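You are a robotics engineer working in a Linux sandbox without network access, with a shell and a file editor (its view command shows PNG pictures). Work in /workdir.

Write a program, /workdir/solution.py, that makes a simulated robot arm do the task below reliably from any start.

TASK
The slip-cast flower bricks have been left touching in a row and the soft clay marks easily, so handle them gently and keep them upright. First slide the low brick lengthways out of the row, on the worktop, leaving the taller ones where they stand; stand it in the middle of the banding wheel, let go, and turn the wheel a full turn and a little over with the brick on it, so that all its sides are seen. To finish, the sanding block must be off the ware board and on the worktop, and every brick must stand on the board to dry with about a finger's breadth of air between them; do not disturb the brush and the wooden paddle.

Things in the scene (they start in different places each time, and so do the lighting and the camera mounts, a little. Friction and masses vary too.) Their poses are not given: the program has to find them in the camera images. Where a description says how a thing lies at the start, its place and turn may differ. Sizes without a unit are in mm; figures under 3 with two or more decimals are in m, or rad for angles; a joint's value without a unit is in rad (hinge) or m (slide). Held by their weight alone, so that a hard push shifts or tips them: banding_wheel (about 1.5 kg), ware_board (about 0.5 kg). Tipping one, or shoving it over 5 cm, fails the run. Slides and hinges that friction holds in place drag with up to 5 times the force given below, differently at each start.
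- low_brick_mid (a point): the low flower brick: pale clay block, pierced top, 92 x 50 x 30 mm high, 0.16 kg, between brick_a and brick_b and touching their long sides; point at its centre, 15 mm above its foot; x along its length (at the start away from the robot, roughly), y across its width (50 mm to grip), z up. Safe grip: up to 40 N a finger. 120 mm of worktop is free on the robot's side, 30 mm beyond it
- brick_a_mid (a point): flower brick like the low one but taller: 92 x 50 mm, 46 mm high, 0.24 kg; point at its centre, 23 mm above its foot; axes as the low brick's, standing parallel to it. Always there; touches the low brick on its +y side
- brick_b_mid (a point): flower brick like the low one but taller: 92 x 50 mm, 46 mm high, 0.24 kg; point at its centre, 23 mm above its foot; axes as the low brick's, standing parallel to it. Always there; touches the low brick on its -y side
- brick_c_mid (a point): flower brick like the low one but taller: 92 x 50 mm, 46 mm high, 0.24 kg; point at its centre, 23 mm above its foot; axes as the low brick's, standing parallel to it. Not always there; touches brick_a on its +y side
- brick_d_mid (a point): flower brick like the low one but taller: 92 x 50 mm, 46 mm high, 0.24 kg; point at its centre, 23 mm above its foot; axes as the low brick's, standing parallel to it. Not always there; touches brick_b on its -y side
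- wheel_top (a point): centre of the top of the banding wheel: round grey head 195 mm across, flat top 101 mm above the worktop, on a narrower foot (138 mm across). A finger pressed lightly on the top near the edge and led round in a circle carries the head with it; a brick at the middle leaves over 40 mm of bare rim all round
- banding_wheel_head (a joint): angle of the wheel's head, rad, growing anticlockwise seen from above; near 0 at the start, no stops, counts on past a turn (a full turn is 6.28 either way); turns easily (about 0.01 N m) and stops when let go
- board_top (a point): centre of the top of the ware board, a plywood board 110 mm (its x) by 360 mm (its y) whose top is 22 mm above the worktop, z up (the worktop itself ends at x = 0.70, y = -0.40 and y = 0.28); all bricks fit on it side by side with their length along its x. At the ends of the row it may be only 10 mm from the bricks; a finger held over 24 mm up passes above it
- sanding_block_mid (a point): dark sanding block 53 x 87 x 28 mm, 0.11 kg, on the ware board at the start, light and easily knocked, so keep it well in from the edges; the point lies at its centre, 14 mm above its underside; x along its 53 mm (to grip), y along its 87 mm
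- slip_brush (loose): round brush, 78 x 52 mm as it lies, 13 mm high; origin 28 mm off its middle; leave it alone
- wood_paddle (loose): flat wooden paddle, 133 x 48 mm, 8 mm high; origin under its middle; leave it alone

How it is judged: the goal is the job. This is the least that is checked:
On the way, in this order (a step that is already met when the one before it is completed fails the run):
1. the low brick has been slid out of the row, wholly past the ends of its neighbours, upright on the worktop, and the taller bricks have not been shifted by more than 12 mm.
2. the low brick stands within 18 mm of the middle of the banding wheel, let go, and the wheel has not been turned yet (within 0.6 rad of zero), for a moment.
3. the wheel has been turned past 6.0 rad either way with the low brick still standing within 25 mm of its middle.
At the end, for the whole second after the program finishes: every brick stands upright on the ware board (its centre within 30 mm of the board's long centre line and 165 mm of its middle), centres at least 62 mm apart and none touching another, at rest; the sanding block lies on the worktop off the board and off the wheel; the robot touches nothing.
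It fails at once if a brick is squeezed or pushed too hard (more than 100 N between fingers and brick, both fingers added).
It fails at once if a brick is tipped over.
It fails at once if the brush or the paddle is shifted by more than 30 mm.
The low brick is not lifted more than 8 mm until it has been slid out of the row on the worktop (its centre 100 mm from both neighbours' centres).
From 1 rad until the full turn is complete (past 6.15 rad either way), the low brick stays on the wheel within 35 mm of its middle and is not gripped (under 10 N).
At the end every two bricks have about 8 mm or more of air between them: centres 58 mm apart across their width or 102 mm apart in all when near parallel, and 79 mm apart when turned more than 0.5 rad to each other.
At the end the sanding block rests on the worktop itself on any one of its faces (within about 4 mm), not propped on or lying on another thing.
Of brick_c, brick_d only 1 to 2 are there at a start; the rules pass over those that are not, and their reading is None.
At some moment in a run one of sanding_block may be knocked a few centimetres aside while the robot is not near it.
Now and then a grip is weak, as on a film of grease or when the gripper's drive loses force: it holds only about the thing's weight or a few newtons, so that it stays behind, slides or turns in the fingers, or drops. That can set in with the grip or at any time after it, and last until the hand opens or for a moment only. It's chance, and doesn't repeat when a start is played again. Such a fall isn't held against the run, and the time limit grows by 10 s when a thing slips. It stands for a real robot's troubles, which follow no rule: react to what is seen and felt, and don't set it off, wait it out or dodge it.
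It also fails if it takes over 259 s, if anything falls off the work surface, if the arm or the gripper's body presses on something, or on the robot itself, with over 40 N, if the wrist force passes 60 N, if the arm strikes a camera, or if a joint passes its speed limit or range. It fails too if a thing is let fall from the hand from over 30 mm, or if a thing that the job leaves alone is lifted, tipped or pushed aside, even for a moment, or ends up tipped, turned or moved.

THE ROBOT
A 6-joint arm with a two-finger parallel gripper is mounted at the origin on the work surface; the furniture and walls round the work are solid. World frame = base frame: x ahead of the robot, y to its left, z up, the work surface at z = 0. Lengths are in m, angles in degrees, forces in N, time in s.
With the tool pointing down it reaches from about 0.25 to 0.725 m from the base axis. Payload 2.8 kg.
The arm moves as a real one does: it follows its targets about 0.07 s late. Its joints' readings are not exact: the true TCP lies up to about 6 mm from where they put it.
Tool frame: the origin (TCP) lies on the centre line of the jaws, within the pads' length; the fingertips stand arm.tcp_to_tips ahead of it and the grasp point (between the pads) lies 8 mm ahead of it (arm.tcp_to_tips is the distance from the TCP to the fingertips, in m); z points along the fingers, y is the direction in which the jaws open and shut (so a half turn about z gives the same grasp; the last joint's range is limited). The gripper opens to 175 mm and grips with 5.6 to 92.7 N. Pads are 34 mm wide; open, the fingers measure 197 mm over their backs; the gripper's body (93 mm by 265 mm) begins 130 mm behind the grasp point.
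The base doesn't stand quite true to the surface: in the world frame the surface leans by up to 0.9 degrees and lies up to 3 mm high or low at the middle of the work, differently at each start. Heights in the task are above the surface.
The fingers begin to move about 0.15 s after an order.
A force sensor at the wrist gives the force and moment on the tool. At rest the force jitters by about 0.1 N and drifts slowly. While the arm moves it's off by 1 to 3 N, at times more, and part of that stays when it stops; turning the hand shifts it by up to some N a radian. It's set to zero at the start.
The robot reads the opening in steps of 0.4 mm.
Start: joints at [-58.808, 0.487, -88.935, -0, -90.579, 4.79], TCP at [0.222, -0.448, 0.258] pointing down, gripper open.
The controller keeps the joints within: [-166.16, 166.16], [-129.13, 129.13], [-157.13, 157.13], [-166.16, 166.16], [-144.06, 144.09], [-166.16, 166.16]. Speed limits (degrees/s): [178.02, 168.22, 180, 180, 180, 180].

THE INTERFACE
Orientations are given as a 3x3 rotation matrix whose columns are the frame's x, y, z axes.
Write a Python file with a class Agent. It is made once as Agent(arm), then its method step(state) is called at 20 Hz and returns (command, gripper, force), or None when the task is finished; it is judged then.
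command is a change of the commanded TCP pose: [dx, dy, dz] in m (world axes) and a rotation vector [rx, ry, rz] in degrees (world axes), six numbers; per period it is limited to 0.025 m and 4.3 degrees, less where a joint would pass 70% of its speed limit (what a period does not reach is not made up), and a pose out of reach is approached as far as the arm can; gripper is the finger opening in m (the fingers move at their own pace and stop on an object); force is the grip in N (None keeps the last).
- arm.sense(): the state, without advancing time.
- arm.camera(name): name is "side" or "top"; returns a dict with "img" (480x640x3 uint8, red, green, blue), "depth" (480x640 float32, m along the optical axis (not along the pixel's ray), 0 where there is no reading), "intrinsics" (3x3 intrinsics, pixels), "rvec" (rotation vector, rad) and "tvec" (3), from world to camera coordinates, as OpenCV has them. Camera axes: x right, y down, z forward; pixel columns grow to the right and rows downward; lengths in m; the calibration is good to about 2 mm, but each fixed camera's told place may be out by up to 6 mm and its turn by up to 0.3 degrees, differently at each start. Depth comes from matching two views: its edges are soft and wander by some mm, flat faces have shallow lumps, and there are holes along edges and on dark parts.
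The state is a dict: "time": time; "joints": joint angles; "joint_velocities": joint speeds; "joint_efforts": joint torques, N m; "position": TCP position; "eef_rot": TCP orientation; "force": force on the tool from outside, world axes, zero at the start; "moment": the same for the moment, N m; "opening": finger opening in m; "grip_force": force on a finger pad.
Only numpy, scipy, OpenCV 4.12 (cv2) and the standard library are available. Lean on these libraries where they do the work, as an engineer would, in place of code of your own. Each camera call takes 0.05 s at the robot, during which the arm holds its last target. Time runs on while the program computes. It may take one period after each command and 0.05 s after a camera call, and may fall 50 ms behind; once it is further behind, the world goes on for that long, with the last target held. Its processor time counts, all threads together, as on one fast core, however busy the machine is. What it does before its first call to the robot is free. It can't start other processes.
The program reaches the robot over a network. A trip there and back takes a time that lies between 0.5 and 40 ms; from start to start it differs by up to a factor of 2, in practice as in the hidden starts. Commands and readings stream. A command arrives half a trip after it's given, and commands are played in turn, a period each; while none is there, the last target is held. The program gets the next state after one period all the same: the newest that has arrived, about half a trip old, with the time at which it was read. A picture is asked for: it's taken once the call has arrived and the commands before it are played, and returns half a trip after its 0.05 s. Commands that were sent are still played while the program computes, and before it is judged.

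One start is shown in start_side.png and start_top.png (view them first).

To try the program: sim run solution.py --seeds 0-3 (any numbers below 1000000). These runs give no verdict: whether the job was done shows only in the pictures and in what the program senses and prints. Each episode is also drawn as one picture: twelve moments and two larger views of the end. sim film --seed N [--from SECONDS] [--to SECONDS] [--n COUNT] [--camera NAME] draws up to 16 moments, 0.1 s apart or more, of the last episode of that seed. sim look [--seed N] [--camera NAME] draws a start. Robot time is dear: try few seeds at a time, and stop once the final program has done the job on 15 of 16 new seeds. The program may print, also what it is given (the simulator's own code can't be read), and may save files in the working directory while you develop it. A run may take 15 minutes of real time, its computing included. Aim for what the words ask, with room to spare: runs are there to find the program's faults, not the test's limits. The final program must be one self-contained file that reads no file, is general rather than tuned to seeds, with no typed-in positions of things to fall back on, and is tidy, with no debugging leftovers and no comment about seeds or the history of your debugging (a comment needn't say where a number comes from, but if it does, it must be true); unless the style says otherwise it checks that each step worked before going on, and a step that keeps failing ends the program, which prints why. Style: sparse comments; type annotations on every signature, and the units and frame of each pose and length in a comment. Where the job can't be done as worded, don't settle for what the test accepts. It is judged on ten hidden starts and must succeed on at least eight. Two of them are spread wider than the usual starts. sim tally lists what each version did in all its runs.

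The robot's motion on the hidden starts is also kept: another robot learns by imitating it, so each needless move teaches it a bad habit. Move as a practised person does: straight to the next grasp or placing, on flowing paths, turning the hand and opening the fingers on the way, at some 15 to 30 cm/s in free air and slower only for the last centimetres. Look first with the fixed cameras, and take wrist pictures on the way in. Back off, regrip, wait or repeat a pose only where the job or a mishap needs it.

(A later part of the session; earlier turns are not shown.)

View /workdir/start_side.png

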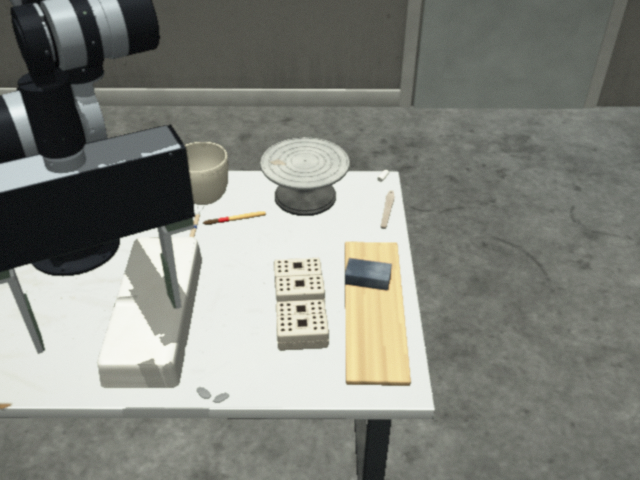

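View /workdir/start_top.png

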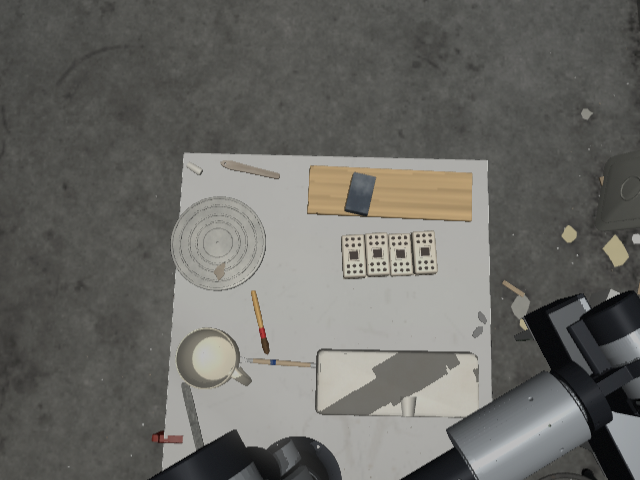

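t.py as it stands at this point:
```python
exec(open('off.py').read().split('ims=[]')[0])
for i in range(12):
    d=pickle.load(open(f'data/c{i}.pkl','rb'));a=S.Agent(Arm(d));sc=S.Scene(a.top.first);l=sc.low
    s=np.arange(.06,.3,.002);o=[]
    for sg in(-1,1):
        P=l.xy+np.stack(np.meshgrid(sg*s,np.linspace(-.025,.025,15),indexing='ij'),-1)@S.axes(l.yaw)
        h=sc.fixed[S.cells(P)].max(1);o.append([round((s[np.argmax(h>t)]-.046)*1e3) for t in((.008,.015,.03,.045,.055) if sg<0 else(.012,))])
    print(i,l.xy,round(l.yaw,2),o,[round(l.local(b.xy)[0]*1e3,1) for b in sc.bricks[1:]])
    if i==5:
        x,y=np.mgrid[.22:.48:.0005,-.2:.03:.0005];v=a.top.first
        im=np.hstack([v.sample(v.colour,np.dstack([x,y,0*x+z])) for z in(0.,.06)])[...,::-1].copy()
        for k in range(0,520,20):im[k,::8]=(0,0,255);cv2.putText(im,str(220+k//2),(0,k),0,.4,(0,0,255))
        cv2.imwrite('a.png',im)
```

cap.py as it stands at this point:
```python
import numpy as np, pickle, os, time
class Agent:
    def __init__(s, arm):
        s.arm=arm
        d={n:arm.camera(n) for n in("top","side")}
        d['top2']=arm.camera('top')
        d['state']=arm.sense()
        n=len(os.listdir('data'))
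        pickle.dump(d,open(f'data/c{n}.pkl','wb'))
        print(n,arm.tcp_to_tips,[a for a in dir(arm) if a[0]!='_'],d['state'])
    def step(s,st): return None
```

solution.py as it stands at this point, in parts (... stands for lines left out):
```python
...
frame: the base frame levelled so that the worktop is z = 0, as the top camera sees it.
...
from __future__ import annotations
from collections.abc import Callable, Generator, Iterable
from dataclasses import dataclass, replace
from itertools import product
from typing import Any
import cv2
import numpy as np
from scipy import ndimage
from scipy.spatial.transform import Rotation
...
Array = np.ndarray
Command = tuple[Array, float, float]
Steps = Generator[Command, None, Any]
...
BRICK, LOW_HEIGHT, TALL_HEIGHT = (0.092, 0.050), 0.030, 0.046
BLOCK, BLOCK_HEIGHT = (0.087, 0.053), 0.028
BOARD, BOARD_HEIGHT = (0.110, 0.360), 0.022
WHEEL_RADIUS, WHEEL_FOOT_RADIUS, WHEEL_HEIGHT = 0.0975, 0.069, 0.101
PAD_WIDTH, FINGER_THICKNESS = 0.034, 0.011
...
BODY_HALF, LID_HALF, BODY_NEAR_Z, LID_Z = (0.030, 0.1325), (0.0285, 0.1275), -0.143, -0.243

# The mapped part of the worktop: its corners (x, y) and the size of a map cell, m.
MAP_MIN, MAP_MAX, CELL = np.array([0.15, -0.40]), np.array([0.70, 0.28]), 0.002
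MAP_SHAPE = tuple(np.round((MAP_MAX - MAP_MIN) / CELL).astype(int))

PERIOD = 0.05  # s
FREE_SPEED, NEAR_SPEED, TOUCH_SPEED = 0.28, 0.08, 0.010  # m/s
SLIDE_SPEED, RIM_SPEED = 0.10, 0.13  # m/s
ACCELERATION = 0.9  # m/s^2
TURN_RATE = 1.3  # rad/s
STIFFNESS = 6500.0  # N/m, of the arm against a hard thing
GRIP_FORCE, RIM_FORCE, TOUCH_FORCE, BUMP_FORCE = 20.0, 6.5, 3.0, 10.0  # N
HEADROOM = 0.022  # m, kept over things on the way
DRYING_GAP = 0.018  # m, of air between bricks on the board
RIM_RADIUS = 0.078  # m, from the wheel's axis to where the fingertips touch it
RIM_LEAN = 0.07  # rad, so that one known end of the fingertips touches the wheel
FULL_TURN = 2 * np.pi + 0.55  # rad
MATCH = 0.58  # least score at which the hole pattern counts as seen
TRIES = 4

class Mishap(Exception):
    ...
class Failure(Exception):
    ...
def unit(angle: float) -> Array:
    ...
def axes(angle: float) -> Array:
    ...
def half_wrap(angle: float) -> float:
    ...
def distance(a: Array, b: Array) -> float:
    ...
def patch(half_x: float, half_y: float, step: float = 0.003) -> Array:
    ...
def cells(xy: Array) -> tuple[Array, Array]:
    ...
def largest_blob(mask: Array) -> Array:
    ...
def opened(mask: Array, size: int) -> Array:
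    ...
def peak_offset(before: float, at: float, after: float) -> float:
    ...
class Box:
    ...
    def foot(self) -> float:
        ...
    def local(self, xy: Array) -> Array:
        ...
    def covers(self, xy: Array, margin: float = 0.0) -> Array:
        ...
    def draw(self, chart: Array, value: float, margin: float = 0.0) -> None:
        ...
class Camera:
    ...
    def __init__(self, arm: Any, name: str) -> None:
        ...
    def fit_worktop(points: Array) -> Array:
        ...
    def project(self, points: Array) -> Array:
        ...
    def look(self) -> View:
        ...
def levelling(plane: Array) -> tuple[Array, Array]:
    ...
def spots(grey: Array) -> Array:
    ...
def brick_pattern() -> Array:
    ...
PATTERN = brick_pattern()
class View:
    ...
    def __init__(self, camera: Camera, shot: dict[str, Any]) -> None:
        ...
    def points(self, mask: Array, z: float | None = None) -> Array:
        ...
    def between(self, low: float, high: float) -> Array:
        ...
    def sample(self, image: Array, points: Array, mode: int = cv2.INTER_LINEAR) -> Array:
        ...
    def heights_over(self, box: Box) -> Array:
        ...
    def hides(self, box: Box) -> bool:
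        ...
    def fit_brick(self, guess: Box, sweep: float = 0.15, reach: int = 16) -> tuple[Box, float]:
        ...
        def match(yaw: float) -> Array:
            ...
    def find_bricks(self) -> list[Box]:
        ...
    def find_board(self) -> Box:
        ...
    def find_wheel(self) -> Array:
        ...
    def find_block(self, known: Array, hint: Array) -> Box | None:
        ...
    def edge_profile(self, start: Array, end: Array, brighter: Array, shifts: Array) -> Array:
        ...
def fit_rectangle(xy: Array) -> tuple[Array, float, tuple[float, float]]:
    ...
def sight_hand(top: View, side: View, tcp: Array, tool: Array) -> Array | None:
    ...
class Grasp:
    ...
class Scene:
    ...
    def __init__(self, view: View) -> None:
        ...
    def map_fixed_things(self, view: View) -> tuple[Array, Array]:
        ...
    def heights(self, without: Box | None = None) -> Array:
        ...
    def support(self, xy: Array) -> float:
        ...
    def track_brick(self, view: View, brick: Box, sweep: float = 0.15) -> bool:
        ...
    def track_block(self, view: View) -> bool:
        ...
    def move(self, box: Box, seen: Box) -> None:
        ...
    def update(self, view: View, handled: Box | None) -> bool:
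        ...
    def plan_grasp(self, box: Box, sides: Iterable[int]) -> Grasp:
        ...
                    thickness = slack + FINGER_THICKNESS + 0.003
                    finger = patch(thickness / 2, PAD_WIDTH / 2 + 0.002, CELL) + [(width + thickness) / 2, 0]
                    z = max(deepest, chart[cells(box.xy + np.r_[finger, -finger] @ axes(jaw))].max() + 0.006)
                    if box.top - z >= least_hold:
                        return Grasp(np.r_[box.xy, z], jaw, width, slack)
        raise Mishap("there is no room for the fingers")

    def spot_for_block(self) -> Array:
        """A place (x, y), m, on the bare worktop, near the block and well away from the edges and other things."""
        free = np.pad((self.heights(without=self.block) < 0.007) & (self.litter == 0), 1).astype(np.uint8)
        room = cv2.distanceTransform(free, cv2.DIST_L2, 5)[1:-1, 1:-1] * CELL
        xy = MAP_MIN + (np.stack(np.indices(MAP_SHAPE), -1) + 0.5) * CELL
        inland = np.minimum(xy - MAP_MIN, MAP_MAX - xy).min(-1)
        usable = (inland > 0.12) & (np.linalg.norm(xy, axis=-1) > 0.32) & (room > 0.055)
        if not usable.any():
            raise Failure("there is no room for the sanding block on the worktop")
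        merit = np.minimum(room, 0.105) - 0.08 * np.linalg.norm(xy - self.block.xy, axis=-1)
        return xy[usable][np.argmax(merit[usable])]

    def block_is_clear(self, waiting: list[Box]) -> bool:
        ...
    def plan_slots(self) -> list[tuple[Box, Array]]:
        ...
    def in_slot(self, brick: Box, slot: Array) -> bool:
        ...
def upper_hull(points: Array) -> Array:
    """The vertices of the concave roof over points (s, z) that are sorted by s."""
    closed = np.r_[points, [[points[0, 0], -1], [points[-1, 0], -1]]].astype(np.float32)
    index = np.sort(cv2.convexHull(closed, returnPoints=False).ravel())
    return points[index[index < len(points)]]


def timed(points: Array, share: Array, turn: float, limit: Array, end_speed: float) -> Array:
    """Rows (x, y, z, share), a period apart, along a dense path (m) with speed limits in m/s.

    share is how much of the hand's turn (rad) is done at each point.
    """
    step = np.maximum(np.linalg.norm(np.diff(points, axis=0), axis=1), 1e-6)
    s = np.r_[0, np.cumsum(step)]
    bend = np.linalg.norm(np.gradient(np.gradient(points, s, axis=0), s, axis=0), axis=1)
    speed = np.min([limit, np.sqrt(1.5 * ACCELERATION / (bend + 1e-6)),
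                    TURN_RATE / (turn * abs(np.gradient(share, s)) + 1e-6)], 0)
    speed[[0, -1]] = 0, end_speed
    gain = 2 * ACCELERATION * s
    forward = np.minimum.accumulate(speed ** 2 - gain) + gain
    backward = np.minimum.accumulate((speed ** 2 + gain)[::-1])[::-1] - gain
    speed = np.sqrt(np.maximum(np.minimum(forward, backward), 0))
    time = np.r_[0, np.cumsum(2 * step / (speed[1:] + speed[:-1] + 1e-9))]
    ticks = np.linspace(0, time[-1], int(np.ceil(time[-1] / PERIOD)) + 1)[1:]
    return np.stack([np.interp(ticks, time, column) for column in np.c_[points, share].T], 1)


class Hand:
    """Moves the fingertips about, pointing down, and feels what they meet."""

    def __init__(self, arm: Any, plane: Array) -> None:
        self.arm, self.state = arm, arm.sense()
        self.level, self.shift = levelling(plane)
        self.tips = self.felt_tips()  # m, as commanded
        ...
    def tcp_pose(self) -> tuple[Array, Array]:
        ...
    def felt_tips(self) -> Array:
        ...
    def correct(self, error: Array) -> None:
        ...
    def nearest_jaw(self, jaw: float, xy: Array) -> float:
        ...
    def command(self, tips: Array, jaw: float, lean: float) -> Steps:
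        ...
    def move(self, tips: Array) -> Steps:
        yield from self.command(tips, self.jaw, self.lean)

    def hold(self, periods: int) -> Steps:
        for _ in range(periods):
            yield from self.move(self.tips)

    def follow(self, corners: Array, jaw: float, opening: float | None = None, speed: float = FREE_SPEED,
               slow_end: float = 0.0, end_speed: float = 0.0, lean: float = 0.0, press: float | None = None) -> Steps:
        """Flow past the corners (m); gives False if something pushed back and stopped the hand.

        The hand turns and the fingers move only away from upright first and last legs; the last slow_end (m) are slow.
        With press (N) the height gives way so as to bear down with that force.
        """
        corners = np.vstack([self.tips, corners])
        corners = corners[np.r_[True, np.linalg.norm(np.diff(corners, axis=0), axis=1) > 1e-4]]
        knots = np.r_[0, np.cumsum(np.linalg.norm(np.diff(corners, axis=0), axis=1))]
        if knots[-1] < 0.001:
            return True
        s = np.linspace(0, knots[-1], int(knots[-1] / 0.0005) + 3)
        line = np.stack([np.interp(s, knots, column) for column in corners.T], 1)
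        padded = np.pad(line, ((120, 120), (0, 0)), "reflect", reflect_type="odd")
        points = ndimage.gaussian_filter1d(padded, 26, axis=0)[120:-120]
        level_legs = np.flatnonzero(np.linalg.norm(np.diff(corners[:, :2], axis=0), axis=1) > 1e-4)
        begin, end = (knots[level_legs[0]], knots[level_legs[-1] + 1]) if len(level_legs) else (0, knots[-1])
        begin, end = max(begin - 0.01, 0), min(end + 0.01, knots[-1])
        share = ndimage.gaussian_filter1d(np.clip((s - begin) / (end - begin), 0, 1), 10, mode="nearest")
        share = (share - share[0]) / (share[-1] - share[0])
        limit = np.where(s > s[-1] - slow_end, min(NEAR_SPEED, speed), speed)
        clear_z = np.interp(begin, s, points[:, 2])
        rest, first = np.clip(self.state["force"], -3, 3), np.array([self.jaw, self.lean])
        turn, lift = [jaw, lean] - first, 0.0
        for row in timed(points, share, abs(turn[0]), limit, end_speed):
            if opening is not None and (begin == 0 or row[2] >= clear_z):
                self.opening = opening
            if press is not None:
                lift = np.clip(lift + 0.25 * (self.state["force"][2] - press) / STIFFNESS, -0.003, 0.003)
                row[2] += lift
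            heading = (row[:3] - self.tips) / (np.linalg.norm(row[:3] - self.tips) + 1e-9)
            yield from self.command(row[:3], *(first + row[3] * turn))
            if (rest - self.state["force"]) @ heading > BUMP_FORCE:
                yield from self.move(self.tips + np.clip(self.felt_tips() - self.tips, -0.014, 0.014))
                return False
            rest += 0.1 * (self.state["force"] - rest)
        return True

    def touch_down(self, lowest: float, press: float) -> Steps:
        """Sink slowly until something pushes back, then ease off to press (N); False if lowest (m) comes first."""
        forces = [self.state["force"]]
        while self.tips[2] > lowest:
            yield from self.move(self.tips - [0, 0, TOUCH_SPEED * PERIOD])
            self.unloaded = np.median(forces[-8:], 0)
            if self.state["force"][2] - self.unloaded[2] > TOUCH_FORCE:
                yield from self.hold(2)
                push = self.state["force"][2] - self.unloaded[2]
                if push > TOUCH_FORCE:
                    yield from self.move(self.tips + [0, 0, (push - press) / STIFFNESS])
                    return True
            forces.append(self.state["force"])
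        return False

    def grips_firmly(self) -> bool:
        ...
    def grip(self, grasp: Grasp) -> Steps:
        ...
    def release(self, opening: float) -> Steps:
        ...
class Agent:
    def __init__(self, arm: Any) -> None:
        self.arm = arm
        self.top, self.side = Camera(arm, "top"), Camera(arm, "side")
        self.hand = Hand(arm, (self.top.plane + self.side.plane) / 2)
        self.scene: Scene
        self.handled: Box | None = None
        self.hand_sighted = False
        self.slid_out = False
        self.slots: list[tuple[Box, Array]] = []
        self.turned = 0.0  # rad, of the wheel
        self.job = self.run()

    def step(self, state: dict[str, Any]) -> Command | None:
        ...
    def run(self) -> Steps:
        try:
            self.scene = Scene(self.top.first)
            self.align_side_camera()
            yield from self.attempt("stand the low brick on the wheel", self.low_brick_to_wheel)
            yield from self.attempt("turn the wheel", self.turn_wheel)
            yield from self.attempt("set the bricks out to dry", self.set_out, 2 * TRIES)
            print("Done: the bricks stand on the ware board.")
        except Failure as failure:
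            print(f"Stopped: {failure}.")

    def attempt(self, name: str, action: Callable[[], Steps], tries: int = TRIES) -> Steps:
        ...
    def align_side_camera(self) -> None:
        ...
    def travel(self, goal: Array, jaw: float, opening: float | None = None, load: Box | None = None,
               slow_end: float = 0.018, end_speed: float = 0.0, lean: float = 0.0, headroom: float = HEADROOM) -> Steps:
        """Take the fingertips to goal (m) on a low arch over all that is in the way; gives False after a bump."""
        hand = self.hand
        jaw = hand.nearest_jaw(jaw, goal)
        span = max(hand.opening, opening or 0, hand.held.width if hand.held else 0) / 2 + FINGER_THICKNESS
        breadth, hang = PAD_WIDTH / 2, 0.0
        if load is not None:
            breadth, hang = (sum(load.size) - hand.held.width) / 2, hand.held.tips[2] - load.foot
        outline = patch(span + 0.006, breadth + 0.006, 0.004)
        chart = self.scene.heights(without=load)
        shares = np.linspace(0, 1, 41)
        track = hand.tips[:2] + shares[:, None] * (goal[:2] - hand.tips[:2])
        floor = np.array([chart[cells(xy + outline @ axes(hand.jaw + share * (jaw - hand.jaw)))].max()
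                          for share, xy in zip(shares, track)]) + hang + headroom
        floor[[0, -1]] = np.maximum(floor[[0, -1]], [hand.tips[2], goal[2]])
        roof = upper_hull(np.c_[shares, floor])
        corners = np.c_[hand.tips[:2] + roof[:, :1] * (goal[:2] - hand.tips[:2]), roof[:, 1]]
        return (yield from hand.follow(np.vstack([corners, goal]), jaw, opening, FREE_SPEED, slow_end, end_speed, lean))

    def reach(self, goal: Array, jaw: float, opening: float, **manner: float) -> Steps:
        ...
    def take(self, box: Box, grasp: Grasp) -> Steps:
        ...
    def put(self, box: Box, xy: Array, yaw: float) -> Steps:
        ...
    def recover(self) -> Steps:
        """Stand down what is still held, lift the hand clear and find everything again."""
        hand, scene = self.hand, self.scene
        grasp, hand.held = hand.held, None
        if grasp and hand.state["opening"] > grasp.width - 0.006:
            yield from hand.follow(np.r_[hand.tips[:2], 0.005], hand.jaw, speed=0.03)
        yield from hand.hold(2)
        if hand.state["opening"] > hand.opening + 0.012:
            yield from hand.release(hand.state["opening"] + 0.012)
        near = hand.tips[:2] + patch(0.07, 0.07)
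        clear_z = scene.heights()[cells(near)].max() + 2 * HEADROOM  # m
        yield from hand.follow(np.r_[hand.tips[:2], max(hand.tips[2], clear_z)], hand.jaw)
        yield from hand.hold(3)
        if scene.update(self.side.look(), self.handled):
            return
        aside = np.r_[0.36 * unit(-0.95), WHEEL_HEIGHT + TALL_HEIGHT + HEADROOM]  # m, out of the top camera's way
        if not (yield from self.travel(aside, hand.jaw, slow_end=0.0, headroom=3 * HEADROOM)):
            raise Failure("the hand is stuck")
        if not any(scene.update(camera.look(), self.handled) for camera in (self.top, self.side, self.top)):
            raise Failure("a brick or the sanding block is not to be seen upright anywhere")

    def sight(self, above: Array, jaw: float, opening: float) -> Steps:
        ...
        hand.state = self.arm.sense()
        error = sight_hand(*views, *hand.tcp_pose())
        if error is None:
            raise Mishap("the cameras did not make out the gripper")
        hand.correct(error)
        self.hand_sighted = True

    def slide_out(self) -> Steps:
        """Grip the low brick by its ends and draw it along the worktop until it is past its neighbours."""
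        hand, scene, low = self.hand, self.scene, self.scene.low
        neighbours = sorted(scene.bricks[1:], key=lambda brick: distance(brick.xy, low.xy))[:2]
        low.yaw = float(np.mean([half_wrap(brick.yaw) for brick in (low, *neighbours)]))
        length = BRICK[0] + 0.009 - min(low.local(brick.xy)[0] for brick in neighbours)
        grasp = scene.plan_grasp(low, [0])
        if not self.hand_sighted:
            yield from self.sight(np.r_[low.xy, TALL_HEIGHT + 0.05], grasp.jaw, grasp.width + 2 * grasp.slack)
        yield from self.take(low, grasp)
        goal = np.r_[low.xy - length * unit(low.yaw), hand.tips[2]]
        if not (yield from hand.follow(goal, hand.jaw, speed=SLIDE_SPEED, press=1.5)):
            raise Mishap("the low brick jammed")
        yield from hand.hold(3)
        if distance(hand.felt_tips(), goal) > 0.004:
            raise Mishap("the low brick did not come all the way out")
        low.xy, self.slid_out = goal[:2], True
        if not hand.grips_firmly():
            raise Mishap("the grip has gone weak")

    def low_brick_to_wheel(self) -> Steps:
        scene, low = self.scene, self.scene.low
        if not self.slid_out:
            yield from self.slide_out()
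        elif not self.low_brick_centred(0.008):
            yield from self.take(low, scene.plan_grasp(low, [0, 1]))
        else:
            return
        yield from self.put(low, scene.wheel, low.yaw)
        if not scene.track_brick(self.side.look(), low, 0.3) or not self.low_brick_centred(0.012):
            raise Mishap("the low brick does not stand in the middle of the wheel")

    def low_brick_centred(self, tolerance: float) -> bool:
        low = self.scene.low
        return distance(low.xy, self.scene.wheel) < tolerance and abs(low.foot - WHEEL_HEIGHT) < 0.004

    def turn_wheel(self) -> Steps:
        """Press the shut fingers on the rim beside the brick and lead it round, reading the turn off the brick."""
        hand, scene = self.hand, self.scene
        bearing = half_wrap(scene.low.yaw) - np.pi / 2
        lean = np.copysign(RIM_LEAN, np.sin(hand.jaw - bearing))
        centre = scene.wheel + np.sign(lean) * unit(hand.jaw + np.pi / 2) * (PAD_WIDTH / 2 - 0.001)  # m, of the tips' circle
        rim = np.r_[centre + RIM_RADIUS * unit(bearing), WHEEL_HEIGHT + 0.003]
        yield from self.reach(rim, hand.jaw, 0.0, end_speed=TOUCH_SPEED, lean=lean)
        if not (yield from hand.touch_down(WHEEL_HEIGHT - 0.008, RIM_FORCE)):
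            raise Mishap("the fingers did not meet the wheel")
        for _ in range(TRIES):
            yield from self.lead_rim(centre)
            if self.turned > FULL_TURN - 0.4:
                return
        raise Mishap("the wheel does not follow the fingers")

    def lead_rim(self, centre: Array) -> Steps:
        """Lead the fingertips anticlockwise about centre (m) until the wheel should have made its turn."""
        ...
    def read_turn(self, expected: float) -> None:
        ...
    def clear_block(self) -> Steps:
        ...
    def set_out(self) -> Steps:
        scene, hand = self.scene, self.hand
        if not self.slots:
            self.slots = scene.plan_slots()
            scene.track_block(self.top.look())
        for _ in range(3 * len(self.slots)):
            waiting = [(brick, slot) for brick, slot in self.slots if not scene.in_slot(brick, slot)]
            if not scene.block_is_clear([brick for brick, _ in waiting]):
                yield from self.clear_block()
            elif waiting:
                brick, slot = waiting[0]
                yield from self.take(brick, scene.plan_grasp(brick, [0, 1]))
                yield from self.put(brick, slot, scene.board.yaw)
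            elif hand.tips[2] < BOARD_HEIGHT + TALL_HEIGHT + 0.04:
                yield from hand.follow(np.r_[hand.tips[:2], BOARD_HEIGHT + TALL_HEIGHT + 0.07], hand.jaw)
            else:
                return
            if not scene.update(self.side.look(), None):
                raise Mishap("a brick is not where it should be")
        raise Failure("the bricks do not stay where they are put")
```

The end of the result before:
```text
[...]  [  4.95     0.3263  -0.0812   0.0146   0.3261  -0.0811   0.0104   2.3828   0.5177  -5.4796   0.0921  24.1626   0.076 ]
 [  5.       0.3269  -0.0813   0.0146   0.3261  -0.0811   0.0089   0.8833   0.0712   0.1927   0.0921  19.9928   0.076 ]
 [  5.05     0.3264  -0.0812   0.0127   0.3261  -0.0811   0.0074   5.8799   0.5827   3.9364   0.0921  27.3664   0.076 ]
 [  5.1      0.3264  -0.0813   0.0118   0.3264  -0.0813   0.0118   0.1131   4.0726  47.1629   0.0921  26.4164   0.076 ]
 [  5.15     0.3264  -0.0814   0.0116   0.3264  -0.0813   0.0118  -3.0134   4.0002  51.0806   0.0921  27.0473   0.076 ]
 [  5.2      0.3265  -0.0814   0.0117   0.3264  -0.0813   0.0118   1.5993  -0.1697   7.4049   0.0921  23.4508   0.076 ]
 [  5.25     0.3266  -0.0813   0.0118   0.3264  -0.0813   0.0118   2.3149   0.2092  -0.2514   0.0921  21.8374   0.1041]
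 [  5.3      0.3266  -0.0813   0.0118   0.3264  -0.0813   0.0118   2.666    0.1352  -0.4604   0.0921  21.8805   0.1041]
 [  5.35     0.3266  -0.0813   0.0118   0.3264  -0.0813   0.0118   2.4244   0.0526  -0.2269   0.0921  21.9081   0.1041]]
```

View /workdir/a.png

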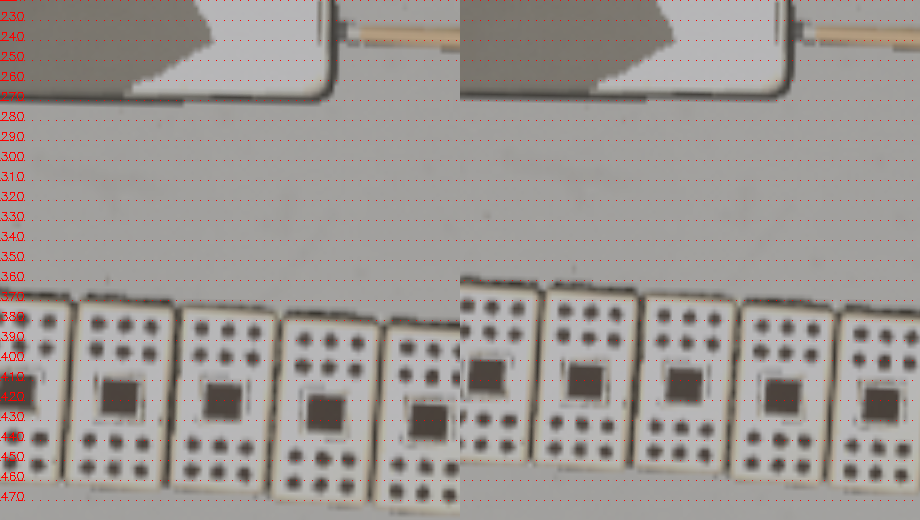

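```bash
cd /workdir; python3 - <<'E'
exec(open('ed.py').read())
sect("    def follow(","        rest, first",'''    def follow(self, corners: Array, jaw: float, opening: float | None = None, speed: float = FREE_SPEED,
               slow_end: float = 0.0, end_speed: float = 0.0, lean: float = 0.0, press: float | None = None) -> Steps:
        """Flow past the corners; gives False if something pushed back and stopped the hand.

        A corner is (x, y, z) in m and the share of the hand's turn done there; the fingers move as the turn begins.
        The last slow_end (m) are slow. With press (N) the height gives way so as to bear down with that force.
        """
        first = np.array([self.jaw, self.lean])
        turn = [jaw, lean] - first
        scale = np.array([1, 1, 1, max(0.08 * abs(turn[0]), 0.005)])  # counts the turn as path length
        corners = np.vstack([np.r_[self.tips, 0], corners]) * scale
        corners = corners[np.r_[True, np.linalg.norm(np.diff(corners, axis=0), axis=1) > 1e-5]]
        knots = np.r_[0, np.cumsum(np.linalg.norm(np.diff(corners, axis=0), axis=1))]
        s = np.linspace(0, knots[-1], int(knots[-1] / 0.0005) + 3)
        line = np.stack([np.interp(s, knots, column) for column in corners.T], 1)
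        padded = np.pad(line, ((120, 120), (0, 0)), "reflect", reflect_type="odd")
        points = ndimage.gaussian_filter1d(padded, 26, axis=0)[120:-120]
        limit = np.where(s > s[-1] - slow_end, min(NEAR_SPEED, speed), speed)
        limit = np.minimum(limit, TURN_RATE / (abs(turn[0] * np.gradient(points[:, 3] / scale[3], s)) + 1e-6))
''')
sect("        rest, first","            if press is not None",'''        rest, lift = np.clip(self.state["force"], -3, 3), 0.0
        for row in timed(points, limit, end_speed) / scale:
            if opening is not None and row[3] > 0.02:
                self.opening = opening
''')
sect("def timed(","class Hand",'''def timed(points: Array, limit: Array, end_speed: float) -> Array:
    """Points a period apart along a dense path (m) with speed limits in m/s."""
    step = np.maximum(np.linalg.norm(np.diff(points, axis=0), axis=1), 1e-6)
    s = np.r_[0, np.cumsum(step)]
    bend = np.linalg.norm(np.gradient(np.gradient(points, s, axis=0), s, axis=0), axis=1)
    speed = np.minimum(limit, np.sqrt(1.5 * ACCELERATION / (bend + 1e-6)))
    speed[[0, -1]] = 0, end_speed
    gain = 2 * ACCELERATION * s
    forward = np.minimum.accumulate(speed ** 2 - gain) + gain
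    backward = np.minimum.accumulate((speed ** 2 + gain)[::-1])[::-1] - gain
    speed = np.sqrt(np.maximum(np.minimum(forward, backward), 0))
    time = np.r_[0, np.cumsum(2 * step / (speed[1:] + speed[:-1] + 1e-9))]
    ticks = np.linspace(0, time[-1], int(np.ceil(time[-1] / PERIOD)) + 1)[1:]
    return np.stack([np.interp(ticks, time, column) for column in points.T], 1)


''')
rep("    def touch_down(",'''    def go_straight(self, goal: Array, speed: float = FREE_SPEED, press: float | None = None) -> Steps:
        return (yield from self.follow(np.r_[goal, 1], self.jaw, speed=speed, lean=self.lean, press=press))

    def touch_down(''')
rep('''goal[:2] - hand.tips[:2]), roof[:, 1]]
        return (yield from hand.follow(np.vstack([corners, goal]), jaw, opening, FREE_SPEED, slow_end, end_speed, lean))''','''goal[:2] - hand.tips[:2]), roof[:, ::-1]]
        corners = np.vstack([corners, np.r_[goal, 1]])
        return (yield from hand.follow(corners, jaw, opening, FREE_SPEED, slow_end, end_speed, lean))''')
rep("0.28, 0.08, 0.010","0.28, 0.065, 0.010")
rep('''            yield from hand.follow(np.r_[hand.tips[:2], 0.005], hand.jaw, speed=0.03)
''','''            yield from hand.touch_down(0.005, 0.0)
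''')
rep('''        yield from hand.follow(np.r_[hand.tips[:2], max(hand.tips[2], clear_z)], hand.jaw)
        yield from hand.hold(3)
''','''        yield from hand.go_straight(np.r_[hand.tips[:2], max(hand.tips[2], clear_z)])
        if self.handled is not None:
            hand.opening = self.handled.size[1 if self.handled is scene.block else 0] + 0.024
        yield from hand.hold(3)
''')
rep("hand.follow(np.r_[hand.tips[:2], BOARD_HEIGHT + TALL_HEIGHT + 0.07], hand.jaw)","hand.go_straight(np.r_[hand.tips[:2], BOARD_HEIGHT + TALL_HEIGHT + 0.07])")
rep('''if arrived''' if False else "    def spot_for_block",'''    def lane(self, way: Array) -> float:
        """Free worktop, m, ahead of the low brick's end in the direction way."""
        ahead = np.arange(0.008, 0.2, 0.001)
        across = np.linspace(-1, 1, 15)[:, None] * (BRICK[1] / 2 - 0.003) * np.array([-way[1], way[0]])
        strip = self.low.xy + (BRICK[0] / 2 + ahead)[:, None, None] * way + across
        blocked = self.heights(without=self.low)[cells(strip)].max(1) > 0.015
        return float(ahead[np.argmax(blocked)] if blocked.any() else ahead[-1])

    def left_to_slide(self, way: Array) -> float:
        """How far, m, the low brick must still go in the direction way to be just past its neighbours' ends."""
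        neighbours = sorted(self.bricks[1:], key=lambda brick: distance(brick.xy, self.low.xy))[:2]
        return BRICK[0] + max(float((brick.xy - self.low.xy) @ way) for brick in neighbours)

    def way_out(self) -> Array:
        """Direction (x, y) in which to slide the low brick: towards the robot, unless that lane is short."""
        near = -unit(np.mean([half_wrap(brick.yaw) for brick in self.bricks]))
        if self.lane(near) > self.left_to_slide(near) + SLIDE_SPARE + FINGER_ROOM:
            return near
        return max(near, -near, key=self.lane)

    def spot_for_block''')
rep("DRYING_GAP =","SLIDE_SPARE = 0.010  # m, that the low brick goes on past its neighbours' ends\nFINGER_ROOM = FINGER_THICKNESS + 0.006  # m, that a finger needs ahead of the sliding brick\nDRYING_GAP =")
sect("    def slide_out","    def low_brick_centred",'''    def slide_out(self) -> Steps:
        """Draw the low brick along the worktop until it is past its neighbours, and keep hold of it.

        It is held by its ends. If the lane is too short for a finger ahead of it, it goes the last part by its sides.
        """
        hand, scene, low = self.hand, self.scene, self.scene.low
        while not self.slid_out:
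            left, lane = scene.left_to_slide(self.way), scene.lane(self.way)
            if lane > left + SLIDE_SPARE + FINGER_ROOM:
                side, length = 0, left + SLIDE_SPARE
            elif lane < left + 0.001:
                raise Failure("there is no room to slide the low brick out of the row")
            elif left > (BRICK[0] - PAD_WIDTH) / 2 - 0.003:
                side, length = 0, min(lane - FINGER_ROOM - 0.005, left - 0.010)
            else:
                side, length = 1, np.clip(lane - 0.004, left + 0.001, left + SLIDE_SPARE)
            grasp = scene.plan_grasp(low, [side])
            if not self.hand_sighted:
                yield from self.sight(np.r_[low.xy, TALL_HEIGHT + 0.05], grasp.jaw, grasp.width + 2 * grasp.slack)
            yield from self.take(low, grasp)
            goal = np.r_[low.xy + length * self.way, hand.tips[2]]
            if not (yield from hand.go_straight(goal, SLIDE_SPEED / (1 + 2 * side), press=1.5)):
                yield from hand.go_straight(hand.tips - np.r_[0.010 * self.way, 0], NEAR_SPEED)
                low.xy = hand.tips[:2]
                raise Mishap("the low brick jammed")
            yield from hand.hold(3)
            if distance(hand.felt_tips(), goal) > 0.004:
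                raise Mishap("the low brick did not come all the way")
            low.xy, self.slid_out = goal[:2], length > left
            if not self.slid_out:
                yield from hand.release(grasp.width + 0.008)
            elif not hand.grips_firmly():
                raise Mishap("the grip has gone weak")

    def low_brick_to_wheel(self) -> Steps:
        scene, low = self.scene, self.scene.low
        if not self.slid_out:
            yield from self.slide_out()
        elif not self.low_brick_centred(0.008):
            yield from self.take(low, scene.plan_grasp(low, [0, 1]))
        else:
            return
        # The jaws end up across the side camera's view, so that no finger hides the brick.
        jaw = half_wrap(self.hand.jaw)
        yield from self.put(low, scene.wheel, low.yaw + np.clip(jaw, -0.3, 0.3) - jaw)
        if not scene.track_brick(self.side.look(), low, 0.3) or not self.low_brick_centred(0.012):
            raise Mishap("the low brick does not stand in the middle of the wheel")

''')
rep('''        bearing = half_wrap(scene.low.yaw) - np.pi / 2
        lean = np.copysign(RIM_LEAN, np.sin(hand.jaw - bearing))
        centre = scene.wheel + np.sign(lean) * unit(hand.jaw + np.pi / 2) * (PAD_WIDTH / 2 - 0.001)  # m, of the tips' circle
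''','''        bearing = half_wrap(scene.low.yaw - np.pi / 4) - np.pi / 4
        jaw = hand.nearest_jaw(hand.jaw, scene.wheel)
        lean = np.copysign(RIM_LEAN, np.cos(jaw))
        # m, of the circle of the fingertips' middle, which lies beside their touching end
        centre = scene.wheel + np.sign(lean) * unit(jaw + np.pi / 2) * (PAD_WIDTH / 2 - 0.001)
''')
rep("self.reach(rim, hand.jaw, 0.0","self.reach(rim, jaw, 0.0")
rep("            self.align_side_camera()\n","            self.way = self.scene.way_out()\n            self.align_side_camera()\n")
rep("        self.scene: Scene\n","        self.scene: Scene\n        self.way: Array  # direction (x, y) in which the low brick leaves the row\n")
save()
E
sed -i "s|n=len(os.listdir('data'))|n='x%d'%int(abs(d['top']['tvec'][0])*1e7)|; s|print(n.*|print(n)|" cap.py
sim run cap.py --seeds 12-51 | grep -E "^seed .*ran|^ +x" | paste - - > caps.txt; wc -l caps.txt
cat > t.py <<'E'
exec(open('off.py').read().split('ims=[]')[0])
ims=[]
for ln in open('caps.txt'):
    i=ln.split()[1];d=pickle.load(open(f'data/c{ln.split()[-1]}.pkl','rb'));a=S.Agent(Arm(d));ims.append(cv2.resize(d['top']['img'][110:440,130:530,::-1],None,fx=.6,fy=.6,interpolation=3));cv2.putText(ims[-1],i,(2,14),0,.5,(0,255,255))
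    try:
        sc=a.scene=S.Scene(a.top.first);p=a.side.place.copy();a.align_side_camera();l=sc.low;w=-S.unit(l.yaw)
        G=[sc.plan_grasp(b,[0]) for b in sc.bricks];k=a.side.first.find_block(sc.heights(sc.block),sc.block.xy)
        print(i,len(sc.bricks),l.xy,round(l.yaw,2),'lanes',round(sc.lane(w),3),round(sc.lane(-w),3),'sl',[g.slack for g in G if g.slack<.012],'z',round(G[0].tips[2],3),'blk',k and round(S.distance(k.xy,sc.block.xy)*1e3),'spot',sc.spot_for_block(),'wh',round(min(S.distance(s,sc.wheel) for b,s in sc.plan_slots()),3),(a.side.place-p)[:2]*1e3)
    except Exception as e:print(i,'ERR',repr(e))
cv2.imwrite('a.png',np.vstack([np.hstack(ims[k*8:k*8+8]) for k in range(5)]))
E
python3 t.py
```

View /workdir/a.png

```text
40 caps.txt
12: 4 [ 0.4626 -0.1242] -0.02 lanes 0.145 0.048 sl [] z 0.01 blk 3 spot [ 0.349 -0.007] wh 0.258 [5.9176 0.2826]
13: 5 [ 0.4418 -0.0946] 0.1 lanes 0.117 0.063 sl [] z 0.01 blk 2 spot [ 0.355 -0.279] wh 0.177 [7.9326 1.9051]
14: ERR Failure('a row with one low brick was not found (3 bricks seen)')
15: 4 [ 0.4226 -0.1661] -0.04 lanes 0.104 0.061 sl [] z 0.009 blk 3 spot [ 0.333 -0.279] wh 0.237 [0.2064 3.3394]
16: 5 [ 0.4739 -0.1708] 0.11 lanes 0.157 0.043 sl [] z 0.011 blk 2 spot [ 0.355 -0.267] wh 0.165 [-4.7238 -2.1111]
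17: 4 [ 0.4356 -0.2147] 0.01 lanes 0.12 0.039 sl [] z 0.009 blk 1 spot [ 0.373 -0.039] wh 0.204 [-1.2058  6.0192]
18: 5 [ 0.4942 -0.1785] 0.05 lanes 0.17 0.039 sl [] z 0.009 blk 1 spot [ 0.365 -0.267] wh 0.191 [6.3433 1.4595]
19: 4 [ 0.4724 -0.181 ] -0.18 lanes 0.146 0.056 sl [] z 0.011 blk 3 spot [ 0.355 -0.131] wh 0.189 [2.8627 7.0525]
20: 5 [ 0.4767 -0.1678] 0.07 lanes 0.159 0.049 sl [] z 0.01 blk 2 spot [0.347 0.013] wh 0.203 [-3.5961 -1.128 ]
21: 4 [ 0.4705 -0.1305] 0.07 lanes 0.145 0.041 sl [] z 0.009 blk 2 spot [ 0.357 -0.237] wh 0.239 [11.2728  3.0424]
22: 5 [ 0.4637 -0.1991] -0.17 lanes 0.145 0.059 sl [] z 0.016 blk 1 spot [ 0.355 -0.035] wh 0.171 [ 1.9124 -0.7192]
23: 5 [ 0.4335 -0.2331] -0.16 lanes 0.112 0.063 sl [] z 0.01 blk 2 spot [ 0.475 -0.037] wh 0.17 [ 5.6365 -0.5801]
24: ERR Failure('the ware board was not found')
25: 4 [ 0.4402 -0.2242] 0.1 lanes 0.123 0.037 sl [] z 0.009 blk 1 spot [ 0.417 -0.047] wh 0.295 [-5.3317 -5.2265]
26: 5 [ 0.4805 -0.2164] -0.15 lanes 0.166 0.044 sl [] z 0.011 blk 1 spot [ 0.371 -0.019] wh 0.192 [-4.8669  2.3617]
27: 5 [ 0.4863 -0.105 ] -0.0 lanes 0.161 0.028 sl [] z 0.01 blk 1 spot [ 0.367 -0.277] wh 0.2 [ 2.388 -3.423]
28: 4 [ 0.4857 -0.0963] 0.2 lanes 0.168 0.04 sl [] z 0.011 blk 5 spot [ 0.429 -0.279] wh 0.234 [0.9197 0.6373]
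29: 4 [ 0.4306 -0.221 ] -0.12 lanes 0.111 0.092 sl [] z 0.009 blk 4 spot [ 0.475 -0.051] wh 0.296 [-1.0505 -0.8102]
30: 5 [ 0.4268 -0.1837] -0.11 lanes 0.11 0.082 sl [] z 0.011 blk 4 spot [ 0.335 -0.027] wh 0.181 [-5.9076 -3.0407]
31: 5 [ 0.4748 -0.1931] 0.24 lanes 0.147 0.051 sl [] z 0.012 blk 1 spot [ 0.363 -0.279] wh 0.167 [12.4232 10.0594]
32: 4 [ 0.4859 -0.1061] 0.11 lanes 0.164 0.029 sl [] z 0.01 blk 1 spot [ 0.379 -0.265] wh 0.195 [0.1021 4.9388]
33: 4 [ 0.498 -0.123] -0.01 lanes 0.175 0.03 sl [] z 0.01 blk 3 spot [ 0.379 -0.273] wh 0.211 [2.0271 0.8239]
34: 5 [ 0.4331 -0.1996] 0.01 lanes 0.115 0.064 sl [] z 0.01 blk 2 spot [0.459 0.003] wh 0.253 [ -3.6663 -11.8803]
35: 4 [ 0.458  -0.1511] -0.04 lanes 0.14 0.042 sl [] z 0.009 blk 4 spot [ 0.351 -0.279] wh 0.222 [ 0.2422 -3.9023]
36: 4 [ 0.4573 -0.1663] -0.01 lanes 0.14 0.051 sl [] z 0.012 blk 4 spot [ 0.345 -0.055] wh 0.211 [-3.0926 -5.9968]
37: 5 [ 0.4506 -0.2139] 0.08 lanes 0.123 0.06 sl [] z 0.012 blk 2 spot [ 0.421 -0.005] wh 0.206 [2.2134 5.3842]
38: 4 [ 0.4833 -0.1325] -0.03 lanes 0.155 0.039 sl [] z 0.012 blk 2 spot [ 0.361 -0.027] wh 0.263 [-0.8201  8.1101]
39: 5 [ 0.4618 -0.1366] 0.23 lanes 0.14 0.058 sl [] z 0.011 blk 2 spot [ 0.359 -0.279] wh 0.177 [-2.6073 -0.2566]
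40: ERR Failure('the ware board was not found')
41: 5 [ 0.4657 -0.212 ] 0.07 lanes 0.15 0.048 sl [] z 0.011 blk 1 spot [ 0.413 -0.009] wh 0.208 [-2.3222  5.4497]
42: 4 [ 0.4438 -0.1518] 0.12 lanes 0.123 0.047 sl [] z 0.009 blk 2 spot [ 0.365 -0.001] wh 0.253 [-1.6873 -2.3738]
43: 4 [ 0.4674 -0.137 ] 0.2 lanes 0.149 0.057 sl [] z 0.009 blk 4 spot [ 0.361 -0.279] wh 0.21 [-6.258   5.5327]
44: 5 [ 0.4926 -0.1784] -0.08 lanes 0.164 0.036 sl [] z 0.009 blk 1 spot [ 0.371 -0.027] wh 0.252 [4.1411 3.8349]
45: 4 [ 0.4506 -0.117 ] 0.16 lanes 0.124 0.05 sl [] z 0.01 blk 2 spot [ 0.463 -0.279] wh 0.197 [13.1755 -9.499 ]
46: 4 [ 0.4799 -0.1615] 0.01 lanes 0.158 0.045 sl [] z 0.01 blk 1 spot [ 0.363 -0.043] wh 0.267 [  3.5596 -10.3575]
47: 4 [ 0.482  -0.1827] -0.08 lanes 0.155 0.031 sl [0.009] z 0.012 blk 2 spot [ 0.359 -0.159] wh 0.202 [5.0983 8.1319]
48: 4 [ 0.4271 -0.2047] -0.19 lanes 0.104 0.069 sl [] z 0.01 blk 2 spot [ 0.371 -0.029] wh 0.214 [ 2.2654 -7.3412]
49: 5 [ 0.4794 -0.1425] 0.14 lanes 0.159 0.051 sl [] z 0.009 blk 2 spot [ 0.361 -0.229] wh 0.224 [-4.2389  1.1897]
50: 5 [ 0.45   -0.1502] 0.03 lanes 0.138 0.063 sl [] z 0.009 blk 3 spot [ 0.335 -0.161] wh 0.184 [-3.6839 -6.2036]
51: 4 [ 0.4255 -0.2176] -0.03 lanes 0.103 0.098 sl [] z 0.009 blk 4 spot [ 0.369 -0.047] wh 0.234 [1.3186 4.9787]
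```

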